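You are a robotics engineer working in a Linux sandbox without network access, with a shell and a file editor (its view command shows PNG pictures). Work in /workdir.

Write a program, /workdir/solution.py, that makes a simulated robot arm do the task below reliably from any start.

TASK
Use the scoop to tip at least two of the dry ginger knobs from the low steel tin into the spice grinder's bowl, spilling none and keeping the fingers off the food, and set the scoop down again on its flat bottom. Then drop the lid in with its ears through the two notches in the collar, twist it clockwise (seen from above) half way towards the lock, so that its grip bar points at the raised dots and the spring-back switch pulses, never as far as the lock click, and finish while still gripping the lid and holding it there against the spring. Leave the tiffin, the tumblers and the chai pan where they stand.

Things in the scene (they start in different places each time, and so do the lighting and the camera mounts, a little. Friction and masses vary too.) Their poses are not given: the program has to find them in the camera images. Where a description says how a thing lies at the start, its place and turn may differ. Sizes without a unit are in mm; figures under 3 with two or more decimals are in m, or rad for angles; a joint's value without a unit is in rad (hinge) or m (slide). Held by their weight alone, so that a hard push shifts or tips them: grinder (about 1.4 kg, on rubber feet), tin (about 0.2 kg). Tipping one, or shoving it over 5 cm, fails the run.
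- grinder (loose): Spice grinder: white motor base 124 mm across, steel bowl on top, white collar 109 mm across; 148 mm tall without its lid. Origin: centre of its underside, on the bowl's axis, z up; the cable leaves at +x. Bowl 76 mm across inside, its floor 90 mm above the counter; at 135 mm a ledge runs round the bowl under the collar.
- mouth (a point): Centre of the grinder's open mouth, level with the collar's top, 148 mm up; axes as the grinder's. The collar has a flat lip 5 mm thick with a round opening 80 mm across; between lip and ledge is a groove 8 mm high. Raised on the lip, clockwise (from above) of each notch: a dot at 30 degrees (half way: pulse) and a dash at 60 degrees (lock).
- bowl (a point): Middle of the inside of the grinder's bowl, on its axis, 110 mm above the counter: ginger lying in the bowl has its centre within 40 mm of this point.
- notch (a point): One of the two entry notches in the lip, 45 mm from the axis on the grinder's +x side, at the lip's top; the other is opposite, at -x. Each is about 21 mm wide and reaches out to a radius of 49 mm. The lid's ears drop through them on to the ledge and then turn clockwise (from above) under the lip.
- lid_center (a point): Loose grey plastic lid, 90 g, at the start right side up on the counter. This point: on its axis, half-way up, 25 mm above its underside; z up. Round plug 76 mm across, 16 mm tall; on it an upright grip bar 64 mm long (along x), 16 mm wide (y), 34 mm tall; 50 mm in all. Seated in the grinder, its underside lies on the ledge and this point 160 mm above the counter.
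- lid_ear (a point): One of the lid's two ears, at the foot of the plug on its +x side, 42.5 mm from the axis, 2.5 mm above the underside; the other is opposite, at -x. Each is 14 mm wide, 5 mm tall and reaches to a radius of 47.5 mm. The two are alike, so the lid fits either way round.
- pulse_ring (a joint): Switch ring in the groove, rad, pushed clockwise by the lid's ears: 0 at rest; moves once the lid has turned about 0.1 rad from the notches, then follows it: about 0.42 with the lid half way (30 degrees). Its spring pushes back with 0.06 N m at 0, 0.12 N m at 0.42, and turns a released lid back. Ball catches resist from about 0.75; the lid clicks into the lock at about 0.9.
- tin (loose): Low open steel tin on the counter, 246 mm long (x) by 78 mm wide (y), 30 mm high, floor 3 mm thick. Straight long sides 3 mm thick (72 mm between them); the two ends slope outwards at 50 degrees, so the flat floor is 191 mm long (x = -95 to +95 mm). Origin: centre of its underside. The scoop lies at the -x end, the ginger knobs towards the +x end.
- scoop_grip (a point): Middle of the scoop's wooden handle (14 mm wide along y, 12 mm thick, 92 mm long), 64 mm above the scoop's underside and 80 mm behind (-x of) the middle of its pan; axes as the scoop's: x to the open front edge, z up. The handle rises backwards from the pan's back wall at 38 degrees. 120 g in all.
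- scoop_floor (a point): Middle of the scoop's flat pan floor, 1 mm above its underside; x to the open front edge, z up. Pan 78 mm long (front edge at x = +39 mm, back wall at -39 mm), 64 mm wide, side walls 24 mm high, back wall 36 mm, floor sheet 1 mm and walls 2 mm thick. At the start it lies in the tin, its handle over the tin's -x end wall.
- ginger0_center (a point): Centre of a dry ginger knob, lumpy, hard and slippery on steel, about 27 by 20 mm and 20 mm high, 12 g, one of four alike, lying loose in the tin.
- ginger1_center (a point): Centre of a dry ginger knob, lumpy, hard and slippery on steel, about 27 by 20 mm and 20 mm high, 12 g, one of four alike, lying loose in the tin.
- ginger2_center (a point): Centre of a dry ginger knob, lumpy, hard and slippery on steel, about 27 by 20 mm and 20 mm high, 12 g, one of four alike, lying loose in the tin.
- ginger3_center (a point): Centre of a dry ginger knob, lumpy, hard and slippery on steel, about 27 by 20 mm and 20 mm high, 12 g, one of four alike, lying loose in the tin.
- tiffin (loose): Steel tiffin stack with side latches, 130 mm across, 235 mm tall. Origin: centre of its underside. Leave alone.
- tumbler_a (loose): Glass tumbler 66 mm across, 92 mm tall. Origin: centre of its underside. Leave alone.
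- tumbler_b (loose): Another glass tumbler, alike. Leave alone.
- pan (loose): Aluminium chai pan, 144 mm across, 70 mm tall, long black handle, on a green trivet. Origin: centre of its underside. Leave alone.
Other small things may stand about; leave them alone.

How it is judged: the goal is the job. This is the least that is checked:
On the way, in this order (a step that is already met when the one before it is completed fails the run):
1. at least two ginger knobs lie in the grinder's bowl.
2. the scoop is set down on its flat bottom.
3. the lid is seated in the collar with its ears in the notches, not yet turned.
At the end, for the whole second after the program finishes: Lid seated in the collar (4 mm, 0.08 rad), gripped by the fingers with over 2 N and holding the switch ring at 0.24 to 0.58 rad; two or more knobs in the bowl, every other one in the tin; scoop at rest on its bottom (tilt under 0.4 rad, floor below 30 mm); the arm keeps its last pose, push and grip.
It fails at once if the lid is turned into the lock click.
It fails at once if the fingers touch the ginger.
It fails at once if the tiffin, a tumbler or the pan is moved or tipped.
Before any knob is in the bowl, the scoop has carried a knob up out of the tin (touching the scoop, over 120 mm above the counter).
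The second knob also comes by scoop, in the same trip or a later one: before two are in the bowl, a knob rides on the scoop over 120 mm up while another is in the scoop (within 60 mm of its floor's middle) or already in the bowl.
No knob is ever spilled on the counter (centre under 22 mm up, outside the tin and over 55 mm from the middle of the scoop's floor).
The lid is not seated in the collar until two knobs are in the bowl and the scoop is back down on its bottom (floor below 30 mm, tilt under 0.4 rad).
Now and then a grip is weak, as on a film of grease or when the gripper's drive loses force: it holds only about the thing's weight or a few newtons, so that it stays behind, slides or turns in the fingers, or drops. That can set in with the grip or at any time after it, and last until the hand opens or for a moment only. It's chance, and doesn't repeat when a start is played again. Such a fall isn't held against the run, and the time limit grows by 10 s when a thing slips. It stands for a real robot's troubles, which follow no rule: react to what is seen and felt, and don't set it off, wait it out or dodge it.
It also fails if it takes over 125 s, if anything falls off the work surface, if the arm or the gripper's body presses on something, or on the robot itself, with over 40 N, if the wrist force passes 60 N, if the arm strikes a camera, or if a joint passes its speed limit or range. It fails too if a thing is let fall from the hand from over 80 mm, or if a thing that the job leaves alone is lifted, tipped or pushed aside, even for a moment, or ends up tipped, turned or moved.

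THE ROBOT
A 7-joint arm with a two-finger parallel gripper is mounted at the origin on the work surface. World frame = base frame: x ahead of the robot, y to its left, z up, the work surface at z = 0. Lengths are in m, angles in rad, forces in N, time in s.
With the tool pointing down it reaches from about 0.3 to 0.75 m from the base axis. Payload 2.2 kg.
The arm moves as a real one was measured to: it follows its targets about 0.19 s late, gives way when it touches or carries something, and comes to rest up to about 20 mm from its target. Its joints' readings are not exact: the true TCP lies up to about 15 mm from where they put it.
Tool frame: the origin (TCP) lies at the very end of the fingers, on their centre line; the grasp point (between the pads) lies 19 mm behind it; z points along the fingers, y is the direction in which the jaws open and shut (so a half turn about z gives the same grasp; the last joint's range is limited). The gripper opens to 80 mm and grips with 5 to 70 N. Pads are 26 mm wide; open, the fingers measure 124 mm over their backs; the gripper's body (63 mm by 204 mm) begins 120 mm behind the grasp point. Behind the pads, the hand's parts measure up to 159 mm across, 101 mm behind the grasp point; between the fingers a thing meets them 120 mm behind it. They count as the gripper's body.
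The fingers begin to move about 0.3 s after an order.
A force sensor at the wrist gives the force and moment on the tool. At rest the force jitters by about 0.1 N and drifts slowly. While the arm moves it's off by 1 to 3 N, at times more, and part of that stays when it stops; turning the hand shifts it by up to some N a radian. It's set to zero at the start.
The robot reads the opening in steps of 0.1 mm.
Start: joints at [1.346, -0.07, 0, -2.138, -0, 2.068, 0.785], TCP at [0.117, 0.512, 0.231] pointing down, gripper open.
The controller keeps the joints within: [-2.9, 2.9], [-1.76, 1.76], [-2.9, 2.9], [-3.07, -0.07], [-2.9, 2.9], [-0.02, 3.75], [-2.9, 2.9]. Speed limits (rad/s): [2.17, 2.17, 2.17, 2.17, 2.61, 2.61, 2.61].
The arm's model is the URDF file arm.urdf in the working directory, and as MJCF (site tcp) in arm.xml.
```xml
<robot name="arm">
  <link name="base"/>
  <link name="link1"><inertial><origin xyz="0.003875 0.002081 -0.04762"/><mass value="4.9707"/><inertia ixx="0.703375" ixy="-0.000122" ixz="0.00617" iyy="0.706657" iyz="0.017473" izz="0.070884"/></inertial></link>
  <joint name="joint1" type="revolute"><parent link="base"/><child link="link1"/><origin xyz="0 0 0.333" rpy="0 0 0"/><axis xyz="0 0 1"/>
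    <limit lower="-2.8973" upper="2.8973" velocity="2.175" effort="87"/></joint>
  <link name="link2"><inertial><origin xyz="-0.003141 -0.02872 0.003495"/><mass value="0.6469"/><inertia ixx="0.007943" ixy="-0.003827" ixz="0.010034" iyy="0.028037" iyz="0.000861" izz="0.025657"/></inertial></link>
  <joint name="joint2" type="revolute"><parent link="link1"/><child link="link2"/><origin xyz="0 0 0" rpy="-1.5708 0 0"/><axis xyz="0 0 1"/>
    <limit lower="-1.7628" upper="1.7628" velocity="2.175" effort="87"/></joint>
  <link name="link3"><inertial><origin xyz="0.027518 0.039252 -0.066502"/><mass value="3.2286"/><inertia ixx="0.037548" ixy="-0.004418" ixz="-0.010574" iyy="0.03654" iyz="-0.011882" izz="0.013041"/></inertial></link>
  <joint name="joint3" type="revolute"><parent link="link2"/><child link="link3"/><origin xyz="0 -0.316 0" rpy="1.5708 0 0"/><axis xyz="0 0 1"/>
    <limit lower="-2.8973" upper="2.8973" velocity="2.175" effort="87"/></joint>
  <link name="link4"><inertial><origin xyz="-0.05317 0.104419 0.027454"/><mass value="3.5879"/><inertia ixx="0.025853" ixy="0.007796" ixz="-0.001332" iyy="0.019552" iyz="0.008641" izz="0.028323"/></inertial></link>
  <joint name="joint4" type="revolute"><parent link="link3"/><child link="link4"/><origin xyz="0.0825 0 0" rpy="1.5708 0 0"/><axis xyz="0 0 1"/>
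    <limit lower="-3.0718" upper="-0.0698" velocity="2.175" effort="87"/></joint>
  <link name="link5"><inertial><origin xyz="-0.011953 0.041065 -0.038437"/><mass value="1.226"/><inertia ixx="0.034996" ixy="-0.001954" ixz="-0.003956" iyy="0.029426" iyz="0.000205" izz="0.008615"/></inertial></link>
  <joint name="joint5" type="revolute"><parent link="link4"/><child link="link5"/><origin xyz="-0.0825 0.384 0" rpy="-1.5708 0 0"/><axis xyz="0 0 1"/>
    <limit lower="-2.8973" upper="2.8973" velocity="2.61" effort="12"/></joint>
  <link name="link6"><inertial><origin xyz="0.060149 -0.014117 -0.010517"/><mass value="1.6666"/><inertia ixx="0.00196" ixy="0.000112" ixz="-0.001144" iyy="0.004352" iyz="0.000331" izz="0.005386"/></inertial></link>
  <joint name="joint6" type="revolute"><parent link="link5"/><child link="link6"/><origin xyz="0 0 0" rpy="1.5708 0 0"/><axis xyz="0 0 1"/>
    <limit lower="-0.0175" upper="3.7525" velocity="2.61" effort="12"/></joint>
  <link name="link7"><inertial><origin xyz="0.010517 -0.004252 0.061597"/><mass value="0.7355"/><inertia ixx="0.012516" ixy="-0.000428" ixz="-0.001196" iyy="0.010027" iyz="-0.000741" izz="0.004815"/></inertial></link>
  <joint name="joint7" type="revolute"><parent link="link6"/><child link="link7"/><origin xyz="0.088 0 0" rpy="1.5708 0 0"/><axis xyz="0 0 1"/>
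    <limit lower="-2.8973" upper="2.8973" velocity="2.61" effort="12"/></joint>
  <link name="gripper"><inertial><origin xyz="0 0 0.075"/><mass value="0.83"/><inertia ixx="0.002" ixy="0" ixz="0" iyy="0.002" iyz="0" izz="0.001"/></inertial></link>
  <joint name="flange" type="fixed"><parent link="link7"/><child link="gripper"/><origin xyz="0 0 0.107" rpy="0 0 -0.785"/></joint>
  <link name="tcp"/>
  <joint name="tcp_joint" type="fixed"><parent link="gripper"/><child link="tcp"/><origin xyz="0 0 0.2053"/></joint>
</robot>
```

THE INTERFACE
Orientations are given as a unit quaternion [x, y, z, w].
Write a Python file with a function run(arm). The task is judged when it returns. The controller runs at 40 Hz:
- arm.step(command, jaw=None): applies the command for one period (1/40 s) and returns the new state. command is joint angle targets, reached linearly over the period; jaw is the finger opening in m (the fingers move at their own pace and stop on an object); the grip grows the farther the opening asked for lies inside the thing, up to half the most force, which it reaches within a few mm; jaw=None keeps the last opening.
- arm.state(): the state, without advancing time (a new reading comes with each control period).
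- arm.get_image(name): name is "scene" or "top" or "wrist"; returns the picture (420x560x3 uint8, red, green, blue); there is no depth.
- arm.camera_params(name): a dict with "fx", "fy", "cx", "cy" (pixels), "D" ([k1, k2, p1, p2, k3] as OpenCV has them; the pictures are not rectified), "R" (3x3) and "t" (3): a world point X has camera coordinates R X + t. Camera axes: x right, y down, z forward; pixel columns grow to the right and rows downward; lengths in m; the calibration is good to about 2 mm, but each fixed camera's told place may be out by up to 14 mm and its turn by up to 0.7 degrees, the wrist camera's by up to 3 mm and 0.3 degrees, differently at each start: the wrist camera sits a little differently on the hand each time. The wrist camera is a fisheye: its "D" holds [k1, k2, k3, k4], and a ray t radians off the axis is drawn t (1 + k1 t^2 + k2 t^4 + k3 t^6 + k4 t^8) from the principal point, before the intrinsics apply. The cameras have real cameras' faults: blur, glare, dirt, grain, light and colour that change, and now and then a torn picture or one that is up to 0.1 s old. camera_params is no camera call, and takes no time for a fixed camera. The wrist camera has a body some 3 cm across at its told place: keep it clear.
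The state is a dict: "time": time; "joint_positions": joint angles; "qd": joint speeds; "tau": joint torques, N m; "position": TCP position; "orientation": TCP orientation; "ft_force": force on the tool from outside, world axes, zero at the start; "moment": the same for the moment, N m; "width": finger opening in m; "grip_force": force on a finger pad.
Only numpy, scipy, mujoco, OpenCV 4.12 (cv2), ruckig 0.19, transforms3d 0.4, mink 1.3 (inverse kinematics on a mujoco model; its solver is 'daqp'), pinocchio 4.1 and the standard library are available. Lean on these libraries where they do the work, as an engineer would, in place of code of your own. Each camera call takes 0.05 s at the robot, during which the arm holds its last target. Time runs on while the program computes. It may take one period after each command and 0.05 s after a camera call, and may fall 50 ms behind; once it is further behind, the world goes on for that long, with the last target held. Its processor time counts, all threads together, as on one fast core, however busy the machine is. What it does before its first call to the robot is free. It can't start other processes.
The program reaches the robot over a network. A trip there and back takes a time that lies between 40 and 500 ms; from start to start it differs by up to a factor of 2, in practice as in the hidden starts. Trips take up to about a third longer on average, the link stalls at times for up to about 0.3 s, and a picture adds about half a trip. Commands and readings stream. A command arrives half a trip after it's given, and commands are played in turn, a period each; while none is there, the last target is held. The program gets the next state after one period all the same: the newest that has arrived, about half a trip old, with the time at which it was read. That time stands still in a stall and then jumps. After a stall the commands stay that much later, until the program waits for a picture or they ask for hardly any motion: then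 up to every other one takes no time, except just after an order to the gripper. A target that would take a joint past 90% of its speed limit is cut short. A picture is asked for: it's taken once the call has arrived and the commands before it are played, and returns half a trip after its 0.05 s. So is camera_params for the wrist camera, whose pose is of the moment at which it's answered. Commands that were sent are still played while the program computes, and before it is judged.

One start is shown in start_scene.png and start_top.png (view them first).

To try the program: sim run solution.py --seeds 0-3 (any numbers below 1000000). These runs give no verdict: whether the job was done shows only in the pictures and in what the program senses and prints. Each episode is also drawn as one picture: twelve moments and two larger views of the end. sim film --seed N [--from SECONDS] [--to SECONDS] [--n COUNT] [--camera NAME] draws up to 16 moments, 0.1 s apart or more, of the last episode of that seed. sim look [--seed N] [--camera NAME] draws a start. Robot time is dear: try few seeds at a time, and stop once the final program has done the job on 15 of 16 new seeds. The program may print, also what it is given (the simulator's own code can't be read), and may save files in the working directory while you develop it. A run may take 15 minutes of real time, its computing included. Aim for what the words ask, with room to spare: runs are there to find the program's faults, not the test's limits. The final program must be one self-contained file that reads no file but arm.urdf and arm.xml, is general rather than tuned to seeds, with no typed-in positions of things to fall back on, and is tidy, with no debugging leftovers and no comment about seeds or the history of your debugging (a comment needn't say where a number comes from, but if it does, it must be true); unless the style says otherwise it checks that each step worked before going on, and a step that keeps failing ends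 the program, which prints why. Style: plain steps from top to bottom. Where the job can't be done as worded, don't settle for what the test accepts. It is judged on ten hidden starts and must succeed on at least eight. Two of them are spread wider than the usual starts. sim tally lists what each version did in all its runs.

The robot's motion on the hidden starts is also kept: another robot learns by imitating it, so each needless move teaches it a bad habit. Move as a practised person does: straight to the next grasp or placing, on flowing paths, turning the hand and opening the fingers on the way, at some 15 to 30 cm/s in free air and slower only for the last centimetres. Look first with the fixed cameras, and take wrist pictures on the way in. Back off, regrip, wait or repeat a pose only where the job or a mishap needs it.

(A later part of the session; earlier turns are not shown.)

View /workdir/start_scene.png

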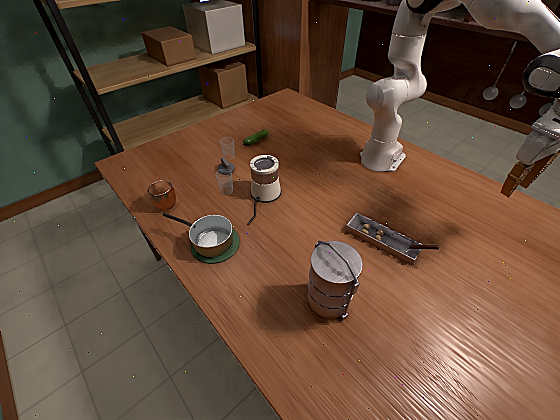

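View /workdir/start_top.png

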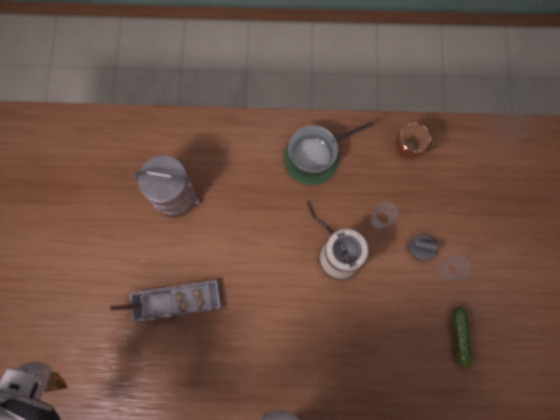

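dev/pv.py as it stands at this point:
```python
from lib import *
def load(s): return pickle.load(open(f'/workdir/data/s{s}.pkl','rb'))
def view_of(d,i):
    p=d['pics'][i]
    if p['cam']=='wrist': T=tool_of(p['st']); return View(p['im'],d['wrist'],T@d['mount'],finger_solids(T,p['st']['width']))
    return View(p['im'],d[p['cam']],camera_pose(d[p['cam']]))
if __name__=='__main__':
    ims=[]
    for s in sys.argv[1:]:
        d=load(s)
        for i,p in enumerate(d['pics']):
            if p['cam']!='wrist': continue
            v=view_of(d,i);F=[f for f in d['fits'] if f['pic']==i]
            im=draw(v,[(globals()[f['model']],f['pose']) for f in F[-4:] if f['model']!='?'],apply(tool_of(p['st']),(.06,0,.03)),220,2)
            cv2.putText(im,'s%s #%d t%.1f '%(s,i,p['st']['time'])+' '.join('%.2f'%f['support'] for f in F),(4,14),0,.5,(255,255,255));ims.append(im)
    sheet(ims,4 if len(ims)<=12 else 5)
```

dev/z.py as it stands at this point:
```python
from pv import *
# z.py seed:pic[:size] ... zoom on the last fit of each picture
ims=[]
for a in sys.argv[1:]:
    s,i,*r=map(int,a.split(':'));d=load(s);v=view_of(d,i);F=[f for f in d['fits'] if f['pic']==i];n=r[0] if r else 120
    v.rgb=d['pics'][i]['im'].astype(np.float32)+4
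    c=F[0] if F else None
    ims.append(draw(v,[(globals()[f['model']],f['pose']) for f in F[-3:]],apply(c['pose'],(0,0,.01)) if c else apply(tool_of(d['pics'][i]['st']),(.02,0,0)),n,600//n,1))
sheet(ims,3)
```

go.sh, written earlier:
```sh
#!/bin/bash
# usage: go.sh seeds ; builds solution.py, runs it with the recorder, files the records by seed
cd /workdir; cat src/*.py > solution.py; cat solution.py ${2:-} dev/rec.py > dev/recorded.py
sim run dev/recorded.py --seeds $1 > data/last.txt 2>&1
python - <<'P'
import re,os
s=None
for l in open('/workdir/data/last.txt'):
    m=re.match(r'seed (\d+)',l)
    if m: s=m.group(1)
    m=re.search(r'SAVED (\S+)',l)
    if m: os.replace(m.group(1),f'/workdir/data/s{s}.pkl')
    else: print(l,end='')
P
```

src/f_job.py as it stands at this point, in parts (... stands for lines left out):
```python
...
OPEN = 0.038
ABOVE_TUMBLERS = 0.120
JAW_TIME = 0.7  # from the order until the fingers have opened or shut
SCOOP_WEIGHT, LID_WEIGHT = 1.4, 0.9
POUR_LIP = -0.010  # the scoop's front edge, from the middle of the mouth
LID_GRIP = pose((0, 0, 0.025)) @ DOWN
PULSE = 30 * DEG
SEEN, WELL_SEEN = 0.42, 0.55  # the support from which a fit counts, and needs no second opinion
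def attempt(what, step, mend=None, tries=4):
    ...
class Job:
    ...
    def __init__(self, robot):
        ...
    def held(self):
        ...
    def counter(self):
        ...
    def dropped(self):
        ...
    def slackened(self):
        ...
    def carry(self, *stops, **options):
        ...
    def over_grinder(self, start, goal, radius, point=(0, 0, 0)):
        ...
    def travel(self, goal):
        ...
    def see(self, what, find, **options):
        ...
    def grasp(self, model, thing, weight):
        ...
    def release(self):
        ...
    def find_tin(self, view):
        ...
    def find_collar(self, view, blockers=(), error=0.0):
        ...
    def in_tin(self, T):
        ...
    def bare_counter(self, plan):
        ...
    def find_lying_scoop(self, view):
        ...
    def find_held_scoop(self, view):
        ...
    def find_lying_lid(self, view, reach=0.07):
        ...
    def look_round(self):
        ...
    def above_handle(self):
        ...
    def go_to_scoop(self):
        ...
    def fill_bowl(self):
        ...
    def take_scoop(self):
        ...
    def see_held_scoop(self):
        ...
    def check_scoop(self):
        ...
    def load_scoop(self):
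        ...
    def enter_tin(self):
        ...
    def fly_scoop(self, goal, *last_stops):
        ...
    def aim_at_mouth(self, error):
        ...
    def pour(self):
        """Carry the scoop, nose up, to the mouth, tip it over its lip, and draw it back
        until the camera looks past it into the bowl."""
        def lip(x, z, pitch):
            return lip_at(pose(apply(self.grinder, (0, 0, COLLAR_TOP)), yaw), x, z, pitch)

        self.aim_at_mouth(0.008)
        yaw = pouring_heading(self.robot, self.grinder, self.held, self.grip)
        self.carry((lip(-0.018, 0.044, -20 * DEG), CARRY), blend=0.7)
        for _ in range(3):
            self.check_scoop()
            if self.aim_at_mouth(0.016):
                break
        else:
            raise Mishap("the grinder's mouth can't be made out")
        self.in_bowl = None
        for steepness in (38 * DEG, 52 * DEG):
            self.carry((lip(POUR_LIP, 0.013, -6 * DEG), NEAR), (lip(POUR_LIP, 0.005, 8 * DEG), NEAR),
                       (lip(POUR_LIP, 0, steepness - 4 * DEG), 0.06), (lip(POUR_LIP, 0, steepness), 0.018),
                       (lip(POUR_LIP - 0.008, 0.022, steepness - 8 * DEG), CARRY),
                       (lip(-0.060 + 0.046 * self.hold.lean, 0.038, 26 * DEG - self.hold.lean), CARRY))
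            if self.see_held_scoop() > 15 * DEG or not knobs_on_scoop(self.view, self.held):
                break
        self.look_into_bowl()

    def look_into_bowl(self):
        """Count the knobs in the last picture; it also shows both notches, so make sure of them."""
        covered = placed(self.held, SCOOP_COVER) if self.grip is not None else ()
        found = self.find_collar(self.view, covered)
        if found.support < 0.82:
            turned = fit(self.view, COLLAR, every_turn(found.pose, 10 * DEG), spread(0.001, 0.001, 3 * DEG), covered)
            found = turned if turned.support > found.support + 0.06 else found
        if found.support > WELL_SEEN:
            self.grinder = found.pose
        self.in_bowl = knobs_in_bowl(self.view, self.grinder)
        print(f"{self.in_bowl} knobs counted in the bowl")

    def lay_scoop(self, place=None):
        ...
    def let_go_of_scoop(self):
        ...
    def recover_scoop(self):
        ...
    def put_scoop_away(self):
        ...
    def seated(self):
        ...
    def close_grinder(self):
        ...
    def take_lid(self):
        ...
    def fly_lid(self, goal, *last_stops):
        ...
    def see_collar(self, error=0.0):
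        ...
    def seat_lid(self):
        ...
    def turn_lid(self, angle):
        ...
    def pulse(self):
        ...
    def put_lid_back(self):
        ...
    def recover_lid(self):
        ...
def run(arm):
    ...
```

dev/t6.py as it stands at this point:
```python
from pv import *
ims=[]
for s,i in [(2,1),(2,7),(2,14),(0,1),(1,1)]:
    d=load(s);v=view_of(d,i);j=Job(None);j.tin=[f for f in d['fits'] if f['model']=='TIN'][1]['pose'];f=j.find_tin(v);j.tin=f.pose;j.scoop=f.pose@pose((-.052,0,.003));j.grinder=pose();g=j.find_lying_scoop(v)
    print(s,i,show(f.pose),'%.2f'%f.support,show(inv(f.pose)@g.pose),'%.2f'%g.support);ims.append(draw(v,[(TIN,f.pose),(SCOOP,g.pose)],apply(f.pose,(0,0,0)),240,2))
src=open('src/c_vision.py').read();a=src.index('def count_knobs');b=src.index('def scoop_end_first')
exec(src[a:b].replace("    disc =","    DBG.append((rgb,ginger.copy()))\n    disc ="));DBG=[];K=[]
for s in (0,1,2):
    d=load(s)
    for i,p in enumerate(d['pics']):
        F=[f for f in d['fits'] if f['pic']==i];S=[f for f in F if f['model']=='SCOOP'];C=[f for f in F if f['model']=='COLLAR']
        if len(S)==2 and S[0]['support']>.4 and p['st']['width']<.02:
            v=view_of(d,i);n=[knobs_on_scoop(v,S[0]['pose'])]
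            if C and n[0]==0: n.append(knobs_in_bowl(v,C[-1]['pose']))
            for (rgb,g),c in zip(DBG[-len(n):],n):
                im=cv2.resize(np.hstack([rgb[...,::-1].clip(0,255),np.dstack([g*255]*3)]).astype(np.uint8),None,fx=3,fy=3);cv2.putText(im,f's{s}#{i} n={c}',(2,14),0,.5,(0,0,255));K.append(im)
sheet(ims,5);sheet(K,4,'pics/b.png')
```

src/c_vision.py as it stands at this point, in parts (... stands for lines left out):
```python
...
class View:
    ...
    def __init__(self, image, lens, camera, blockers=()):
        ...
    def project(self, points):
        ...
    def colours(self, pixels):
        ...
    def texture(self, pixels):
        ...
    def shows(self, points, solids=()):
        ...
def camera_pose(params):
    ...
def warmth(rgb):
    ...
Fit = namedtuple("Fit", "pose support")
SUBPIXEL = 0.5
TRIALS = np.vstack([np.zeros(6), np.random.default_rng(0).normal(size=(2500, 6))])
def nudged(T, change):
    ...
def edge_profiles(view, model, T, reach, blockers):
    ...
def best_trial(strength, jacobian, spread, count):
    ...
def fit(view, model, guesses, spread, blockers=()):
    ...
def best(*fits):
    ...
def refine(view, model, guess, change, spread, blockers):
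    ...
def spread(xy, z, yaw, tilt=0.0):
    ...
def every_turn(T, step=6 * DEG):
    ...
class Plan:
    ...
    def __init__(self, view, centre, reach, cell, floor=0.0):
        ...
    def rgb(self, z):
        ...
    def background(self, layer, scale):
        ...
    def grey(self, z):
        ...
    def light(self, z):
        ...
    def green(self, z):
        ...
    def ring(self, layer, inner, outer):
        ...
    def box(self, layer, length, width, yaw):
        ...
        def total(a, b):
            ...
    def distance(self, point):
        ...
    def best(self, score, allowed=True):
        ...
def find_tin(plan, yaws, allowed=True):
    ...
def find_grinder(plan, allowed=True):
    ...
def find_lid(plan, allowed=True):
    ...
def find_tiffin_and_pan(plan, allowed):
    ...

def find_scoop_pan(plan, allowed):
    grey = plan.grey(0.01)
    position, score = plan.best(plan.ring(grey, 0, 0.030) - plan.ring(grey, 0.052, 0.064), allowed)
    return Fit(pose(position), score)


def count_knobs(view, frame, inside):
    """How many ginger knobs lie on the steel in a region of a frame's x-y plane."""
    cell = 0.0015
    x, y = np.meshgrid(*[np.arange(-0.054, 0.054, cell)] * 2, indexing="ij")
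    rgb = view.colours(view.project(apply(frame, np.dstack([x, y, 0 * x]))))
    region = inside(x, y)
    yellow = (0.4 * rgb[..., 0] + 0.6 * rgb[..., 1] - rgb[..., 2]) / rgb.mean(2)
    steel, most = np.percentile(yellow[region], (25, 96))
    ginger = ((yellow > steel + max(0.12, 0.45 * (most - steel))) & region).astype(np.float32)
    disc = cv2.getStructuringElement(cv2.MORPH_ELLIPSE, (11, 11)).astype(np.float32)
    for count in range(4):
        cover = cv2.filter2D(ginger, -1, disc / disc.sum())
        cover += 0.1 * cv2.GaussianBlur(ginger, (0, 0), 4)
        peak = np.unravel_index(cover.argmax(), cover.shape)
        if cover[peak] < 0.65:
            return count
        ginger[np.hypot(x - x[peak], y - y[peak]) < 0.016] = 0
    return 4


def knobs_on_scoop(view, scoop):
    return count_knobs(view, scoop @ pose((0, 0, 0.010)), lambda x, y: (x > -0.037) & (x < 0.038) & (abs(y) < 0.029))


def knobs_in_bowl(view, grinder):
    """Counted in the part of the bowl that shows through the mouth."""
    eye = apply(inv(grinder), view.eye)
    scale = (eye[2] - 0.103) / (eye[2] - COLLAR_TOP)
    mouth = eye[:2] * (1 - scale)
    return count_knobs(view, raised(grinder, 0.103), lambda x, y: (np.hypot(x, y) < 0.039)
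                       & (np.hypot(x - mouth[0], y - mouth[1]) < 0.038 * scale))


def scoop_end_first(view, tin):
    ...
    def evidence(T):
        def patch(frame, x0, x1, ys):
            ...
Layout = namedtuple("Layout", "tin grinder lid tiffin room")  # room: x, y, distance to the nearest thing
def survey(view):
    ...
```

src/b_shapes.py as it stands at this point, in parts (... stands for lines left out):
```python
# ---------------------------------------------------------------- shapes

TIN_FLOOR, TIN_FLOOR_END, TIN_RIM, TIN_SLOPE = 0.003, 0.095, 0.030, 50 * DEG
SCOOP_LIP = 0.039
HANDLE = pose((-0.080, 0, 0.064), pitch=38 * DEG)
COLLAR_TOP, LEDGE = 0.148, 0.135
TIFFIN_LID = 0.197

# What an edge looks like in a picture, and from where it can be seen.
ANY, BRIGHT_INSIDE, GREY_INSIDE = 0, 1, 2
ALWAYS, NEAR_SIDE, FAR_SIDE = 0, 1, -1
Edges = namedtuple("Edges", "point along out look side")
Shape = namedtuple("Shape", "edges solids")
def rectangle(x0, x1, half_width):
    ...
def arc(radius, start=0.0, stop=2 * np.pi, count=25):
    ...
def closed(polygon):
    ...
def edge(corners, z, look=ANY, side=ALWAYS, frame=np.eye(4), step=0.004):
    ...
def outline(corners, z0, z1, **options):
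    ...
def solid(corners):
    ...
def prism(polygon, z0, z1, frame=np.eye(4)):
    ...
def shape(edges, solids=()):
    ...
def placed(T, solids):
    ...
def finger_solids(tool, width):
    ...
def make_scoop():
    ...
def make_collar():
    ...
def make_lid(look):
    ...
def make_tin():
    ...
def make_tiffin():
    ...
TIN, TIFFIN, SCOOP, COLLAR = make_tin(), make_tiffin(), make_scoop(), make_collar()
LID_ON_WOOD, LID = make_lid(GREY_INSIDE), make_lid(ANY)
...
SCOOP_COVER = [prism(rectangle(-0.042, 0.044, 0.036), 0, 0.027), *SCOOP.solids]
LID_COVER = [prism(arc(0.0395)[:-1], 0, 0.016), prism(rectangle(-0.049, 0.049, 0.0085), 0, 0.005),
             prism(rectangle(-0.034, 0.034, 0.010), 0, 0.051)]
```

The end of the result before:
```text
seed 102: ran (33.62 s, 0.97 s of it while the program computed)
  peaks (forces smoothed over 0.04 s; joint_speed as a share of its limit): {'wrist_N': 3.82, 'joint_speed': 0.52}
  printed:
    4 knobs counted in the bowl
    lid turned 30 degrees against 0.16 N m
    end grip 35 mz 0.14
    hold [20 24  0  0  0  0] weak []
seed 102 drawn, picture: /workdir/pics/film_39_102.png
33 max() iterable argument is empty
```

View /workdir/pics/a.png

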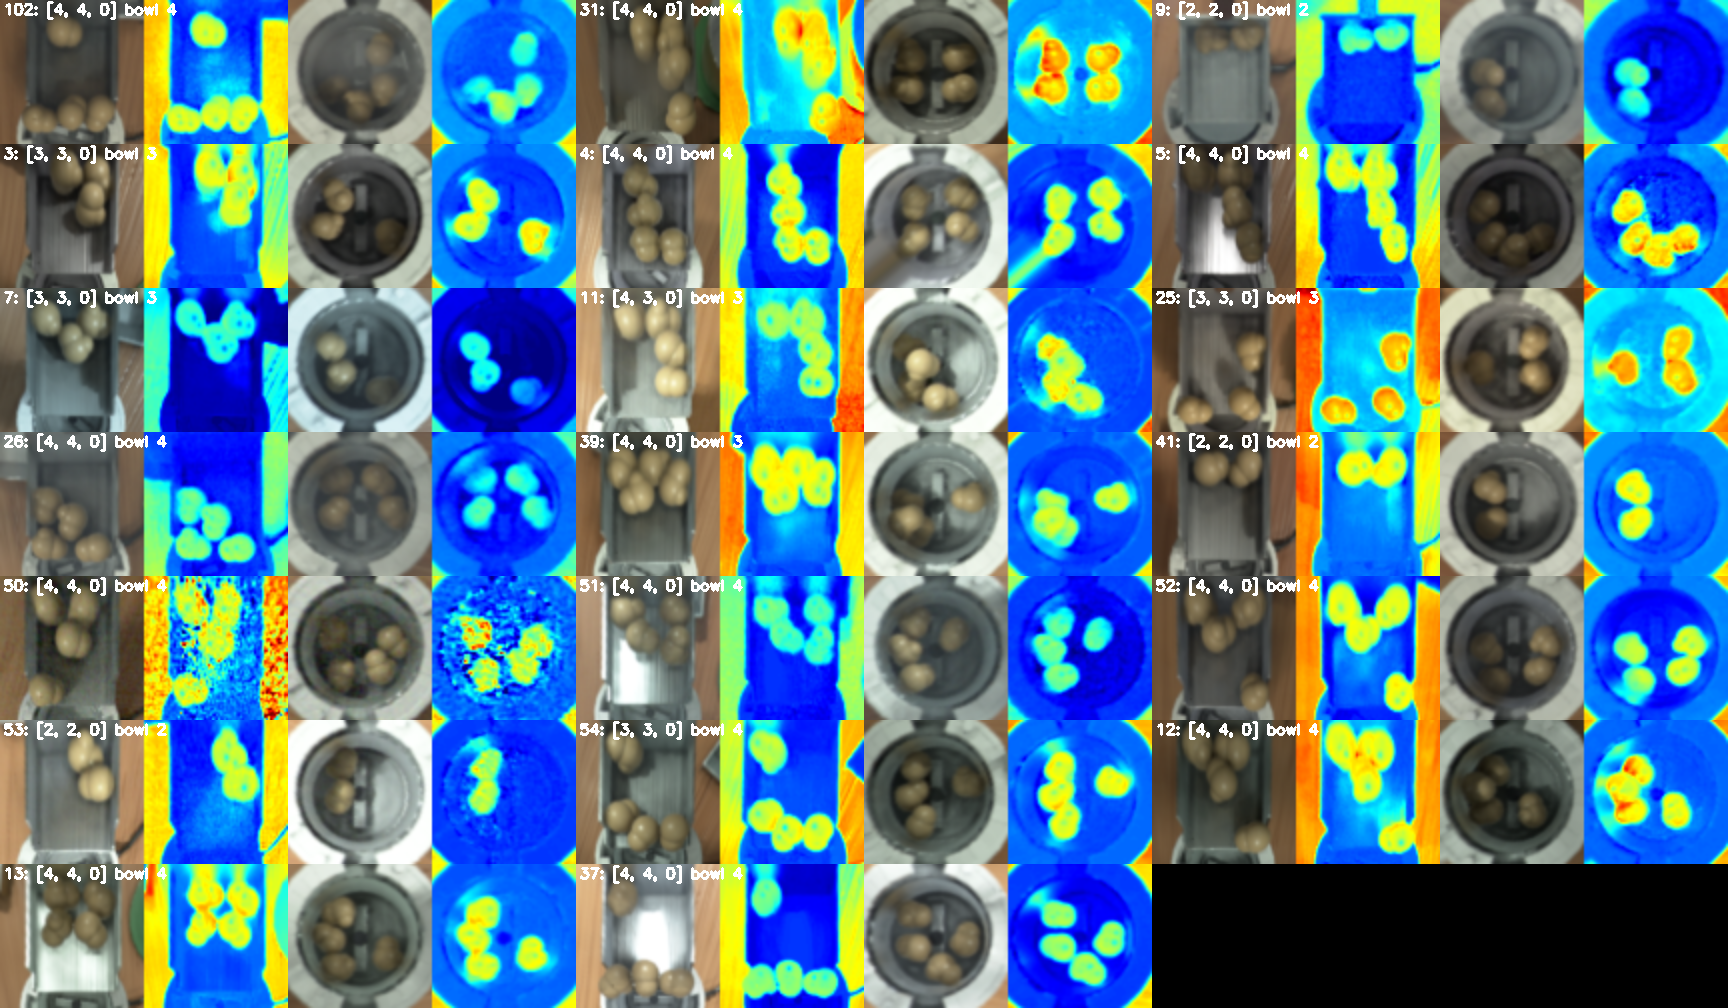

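```bash
cd /workdir && python - <<'E'
import sys;sys.path.insert(0,'/workdir/dev')
from pv import *
d=load(33)
for i,p in enumerate(d['pics']): print(i,p['where'][-4:],[(f['model'],round(f['support'],2)) for f in d['fits'] if f['pic']==i])
def sub(f,a,b):
    s=open(f).read(); assert s.count(a)==1,(f,a); open(f,'w').write(s.replace(a,b))
f='src/f_job.py'
sub(f,'''        self.in_bowl = None
        for steepness''','''        expected, self.in_bowl = self.in_bowl + knobs_on_scoop(self.view, self.held), None
        for steepness''')
sub(f,'''            if self.see_held_scoop() > 15 * DEG or not knobs_on_scoop(self.view, self.held):
                break
        self.look_into_bowl()

    def look_into_bowl(self):
        """Count the knobs in the last picture; it also shows both notches, so make sure of them."""
''','''            turned = self.see_held_scoop() > 15 * DEG
            left = knobs_on_scoop(self.view, self.held)
            if turned or not left:
                break
        self.look_into_bowl(0 if turned else expected - left)

    def look_into_bowl(self, tipped_in=0):
        """Count the knobs in the last picture. They can hide one another, so if any show, those seen
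        to leave the scoop count too. The picture also shows both notches, so make sure of them."""
''')
sub(f,'''        self.in_bowl = knobs_in_bowl(self.view, self.grinder)
        print(f"{self.in_bowl} knobs counted in the bowl")
''','''        showing = knobs_in_bowl(self.view, self.grinder)
        self.in_bowl = showing and max(showing, tipped_in)
        print(f"{tipped_in} knobs tipped in, {showing} show in the bowl")
''')
f='src/c_vision.py'
sub(f,'''def count_knobs(view, frame, inside):
    """How many ginger knobs lie on the steel in a region of a frame's x-y plane."""''','''def count_knobs(view, frame, inside, least_yellow):
    """How many ginger knobs lie on the steel in a region of a frame's x-y plane."""''')
sub(f,"max(0.12, 0.45","max(least_yellow, 0.45")
sub(f,'''    return count_knobs(view, scoop @ pose((0, 0, 0.010)), lambda x, y: (x > -0.037) & (x < 0.038) & (abs(y) < 0.029))
''','''    return count_knobs(view, scoop @ pose((0, 0, 0.010)),
                       lambda x, y: (x > -0.037) & (x < 0.038) & (abs(y) < 0.029), least_yellow=0.12)
''')
sub(f,"< 0.038 * scale))","< 0.038 * scale), least_yellow=0.08)")
sub('src/b_shapes.py',"TIN_FLOOR, TIN_FLOOR_END, TIN_RIM, TIN_SLOPE = 0.003, 0.095, 0.030, 50 * DEG","TIN_FLOOR, TIN_FLOOR_END, TIN_RIM = 0.003, 0.095, 0.030")
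E
python - <<'E'
import sys;sys.path.insert(0,'/workdir/dev')
from pv import *
# bowl counts: after the pour, before it (empty), and with the lid on
for s in (102,31,9,3,4,5,7,11,25,26,39,41,50,51,52,53,54):
    d=load(s);P=[i for i,p in enumerate(d['pics']) if 'pour' in p['where']];F=lambda i:[f for f in d['fits'] if f['pic']==i and f['model']=='COLLAR'][0]['pose']
    print(s,knobs_in_bowl(view_of(d,P[1]),F(P[1])),knobs_in_bowl(view_of(d,P[0]),F(P[0])),end=' | ')
E
```

```text
0 ['run', 'attempt', 'look_round', 'look_from_top'] [('TIN', 0.44), ('COLLAR', 0.85), ('LID_ON_WOOD', 0.76), ('TIFFIN', 0.75)]
1 ['attempt', 'go_to_scoop', 'see', 'look'] [('TIN', 0.93), ('SCOOP', 0.74)]
2 ['fill_bowl', 'take_scoop', 'grasp', 'look'] []
3 ['fill_bowl', 'take_scoop', 'grasp', 'look'] [('SCOOP', 0.56)]
4 ['check_scoop', 'see_held_scoop', 'see', 'look'] [('SCOOP', 0.53), ('SCOOP', 0.83), ('COLLAR', 0.87)]
5 ['check_scoop', 'see_held_scoop', 'see', 'look'] [('SCOOP', 0.63), ('SCOOP', 0.74), ('COLLAR', 0.89)]
6 ['pour', 'see_held_scoop', 'see', 'look'] [('SCOOP', 0.66)]
7 ['pour', 'see_held_scoop', 'see', 'look'] [('SCOOP', 0.78), ('COLLAR', 0.89)]
8 ['attempt', 'put_scoop_away', 'see', 'look'] [('SCOOP', 0.77)]
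9 ['close_grinder', 'take_lid', 'see', 'look'] [('LID_ON_WOOD', 0.63)]
10 ['close_grinder', 'take_lid', 'grasp', 'look'] []
11 ['close_grinder', 'take_lid', 'grasp', 'look'] [('LID_ON_WOOD', 0.62)]
12 ['seat_lid', 'see_lid_and_collar', 'see', 'look'] [('LID', 0.52), ('LID', 0.63), ('COLLAR', 0.72)]
13 ['close_grinder', 'pulse', 'see', 'look'] [('COLLAR', 0.79)]
102 4 3 | 31 4 0 | 9 2 0 | 3 3 0 | 4 4 2 | 5 4 0 | 7 3 0 | 11 3 0 | 25 3 2 | 26 4 2 | 39 3 0 | 41 2 0 | 50 4 0 | 51 4 0 | 52 4 0 | 53 2 0 | 54 4 2 |
```

```bash
cd /workdir && python dev/z.py 33:5:170 33:6:170 33:7:170
```

View /workdir/pics/a.png

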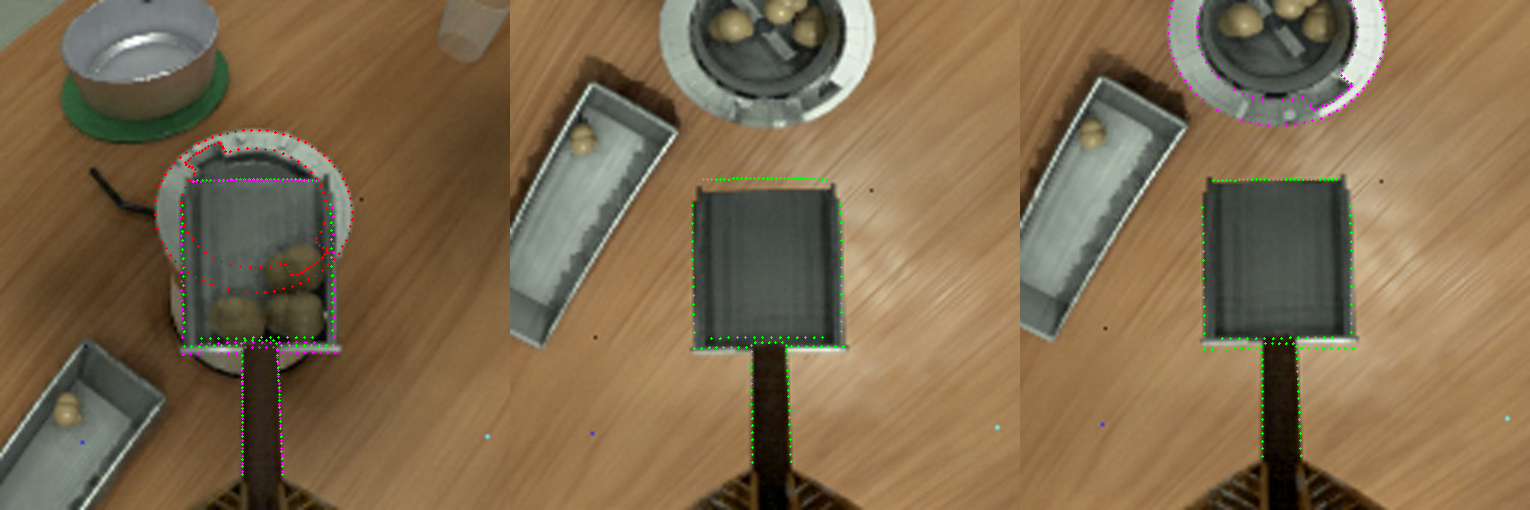

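```bash
cd /workdir && python - <<'E'
def sub(f,a,b):
    s=open(f).read(); assert s.count(a)==1,(f,a); open(f,'w').write(s.replace(a,b))
sub('src/c_vision.py','''    return count_knobs(view, scoop @ pose((0, 0, 0.010)),
                       lambda x, y: (x > -0.037) & (x < 0.038) & (abs(y) < 0.029), least_yellow=0.12)
''','''    """Counted where the pan, and not the counter beyond its lip, is behind them."""
    eye = apply(inv(scoop), view.eye)
    front = 0.036 + 0.010 * (eye[0] - 0.036) / eye[2]
    return count_knobs(view, scoop @ pose((0, 0, 0.010)),
                       lambda x, y: (x > -0.037) & (x < front) & (abs(y) < 0.029), least_yellow=0.12)
''')
E
python - <<'E'
import sys;sys.path.insert(0,'/workdir/dev')
from pv import *
for s in (102,33,31,9,3,4,5,7,11,25,26,39,41,50,51,52,53,54,12,13,37):
    d=load(s);P=[i for i,p in enumerate(d['pics']) if 'pour' in p['where']]
    F=lambda i:[f for f in d['fits'] if f['pic']==i and f['model']=='SCOOP'][0]['pose']
    print(s,[knobs_on_scoop(view_of(d,i),F(i)) for i in (P[0]-1,P[0],P[1])],end=' ')
E
echo; cat src/*.py > solution.py; awk 'length>120' solution.py; sim run solution.py --seeds 200-205 | grep -v drawn
```

```text
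102 [4, 4, 0] 33 [3, 3, 0] 31 [4, 4, 0] 9 [2, 2, 0] 3 [3, 3, 0] 4 [4, 4, 0] 5 [4, 4, 0] 7 [3, 3, 0] 11 [4, 3, 0] 25 [3, 3, 0] 26 [4, 4, 0] 39 [4, 4, 0] 41 [2, 2, 0] 50 [4, 4, 0] 51 [4, 4, 0] 52 [4, 4, 0] 53 [2, 2, 0] 54 [3, 3, 0] 12 [4, 4, 0] 13 [4, 4, 0] 37 [4, 3, 0] 
seed 200: ran (31.99 s, 0.55 s of it while the program computed)
  peaks (forces smoothed over 0.04 s; joint_speed as a share of its limit): {'wrist_N': 5.77, 'joint_speed': 0.54}
  printed:
    3 knobs tipped in, 2 show in the bowl
    lid turned 30 degrees against 0.11 N m
seed 201: ran (33.52 s, 0.4 s of it while the program computed)
  peaks (forces smoothed over 0.04 s; joint_speed as a share of its limit): {'wrist_N': 5.54, 'joint_speed': 0.57}
  printed:
    4 knobs tipped in, 4 show in the bowl
    lid turned 31 degrees against 0.16 N m
seed 202: ran (32.56 s, 0.38 s of it while the program computed)
  peaks (forces smoothed over 0.04 s; joint_speed as a share of its limit): {'wrist_N': 5.17, 'joint_speed': 0.54}
  printed:
    4 knobs tipped in, 4 show in the bowl
    lid turned 30 degrees against 0.14 N m
seed 203: ran (48.57 s, 0.62 s of it while the program computed)
  peaks (forces smoothed over 0.04 s; joint_speed as a share of its limit): {'wrist_N': 7.88, 'joint_speed': 0.6}
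  printed:
    1 knobs tipped in, 2 show in the bowl
    the lid came down on the lip
    the lid came down on the lip
    the lid came down on the lip
    closing and pulsing, try 1: the lid doesn't drop through the notches
    lid turned 30 degrees against 0.17 N m
seed 204: ran (38.73 s, 0.47 s of it while the program computed)
  peaks (forces smoothed over 0.04 s; joint_speed as a share of its limit): {'wrist_N': 5.6, 'joint_speed': 0.54}
  printed:
    2 knobs tipped in, 4 show in the bowl
    lid turned 30 degrees against 0.15 N m
seed 205: ran (32.19 s, 0.59 s of it while the program computed)
  peaks (forces smoothed over 0.04 s; joint_speed as a share of its limit): {'wrist_N': 3.77, 'joint_speed': 0.54}
  printed:
    3 knobs tipped in, 4 show in the bowl
    lid turned 30 degrees against 0.18 N m
6 run
```

```bash
cd /workdir && sim film --seed 203 --from 9 --to 31.5 --n 16 --camera wrist; sim film --seed 204 --from 8 --to 38 --n 16 --camera wrist; ls -t pics | head -9
```

```text
picture: /workdir/pics/part_5_203.png
picture: /workdir/pics/part_6_204.png
part_6_204.png
part_5_203.png
film_45_205.png
film_45_204.png
film_45_203.png
film_45_202.png
film_45_201.png
film_45_200.png
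a.png
```

View /workdir/pics/part_5_203.png

View /workdir/pics/part_6_204.png

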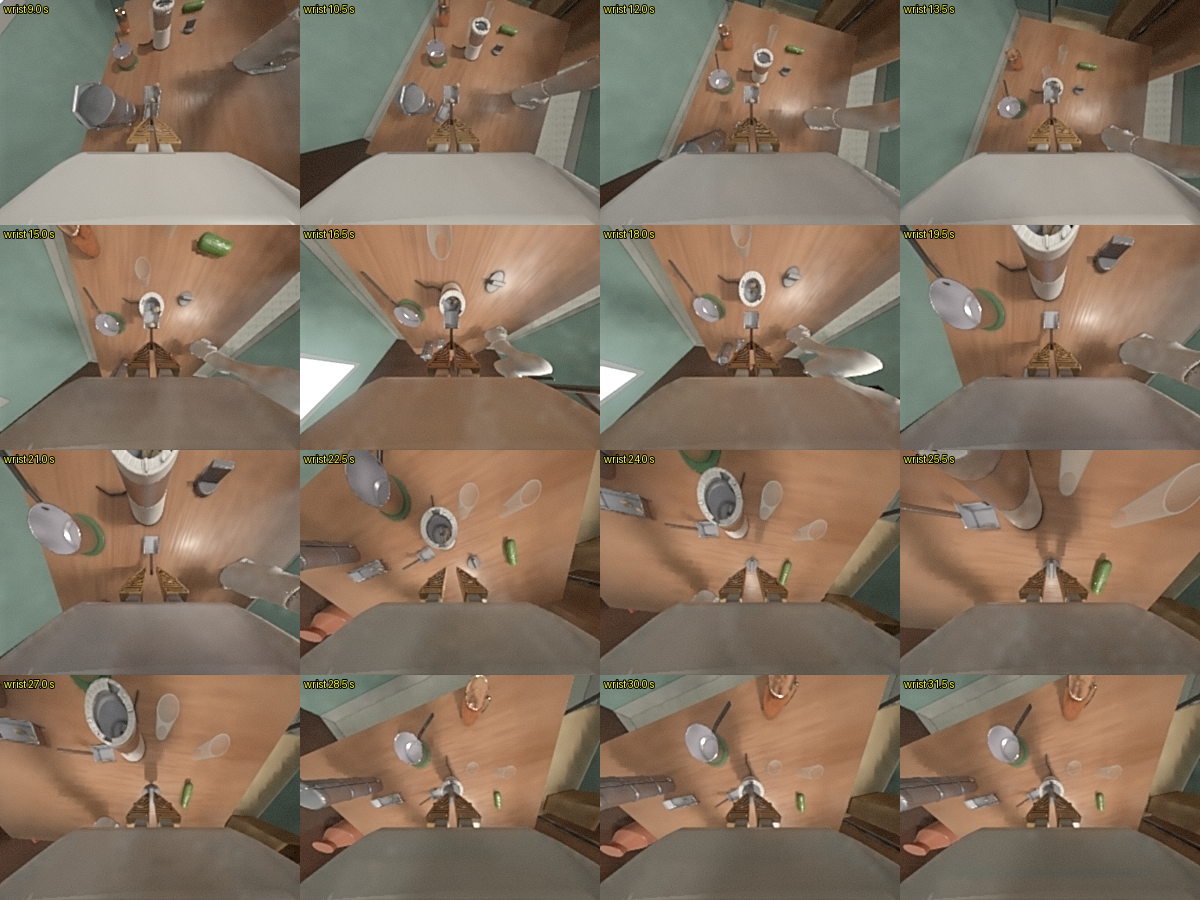

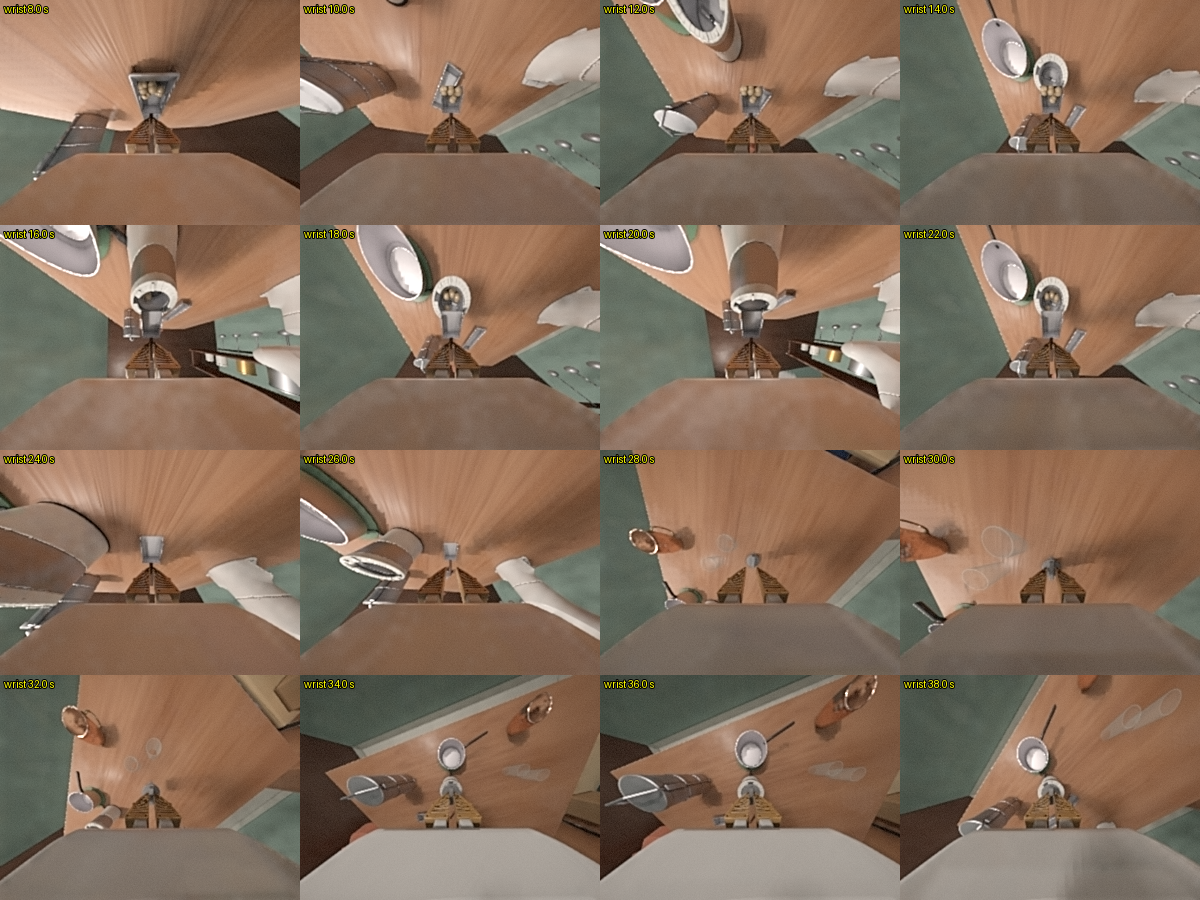

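```bash
cd /workdir && dev/go.sh 203,204 | grep -v drawn; python dev/pv.py 203 204
```

View /workdir/pics/a.png

```text
seed 203: ran (50.08 s, 1.11 s of it while the program computed)
  peaks (forces smoothed over 0.04 s; joint_speed as a share of its limit): {'wrist_N': 13.41, 'joint_speed': 0.6}
  printed:
    3 knobs tipped in, 3 show in the bowl
    the lid came down on the lip
    the lid came down on the lip
    the lid came down on the lip
    closing and pulsing, try 1: the lid doesn't drop through the notches
    lid turned 30 degrees against 0.14 N m
    end grip 35 mz 0.16
    hold [-24   0   4   0  10   8] weak []
seed 204: ran (35.67 s, 0.42 s of it while the program computed)
  peaks (forces smoothed over 0.04 s; joint_speed as a share of its limit): {'wrist_N': 3.97, 'joint_speed': 0.54}
  printed:
    4 knobs tipped in, 3 show in the bowl
    lid turned 30 degrees against 0.15 N m
    end grip 35 mz 0.18
    hold [20 44  0  0  0  0] weak []
2 run
```

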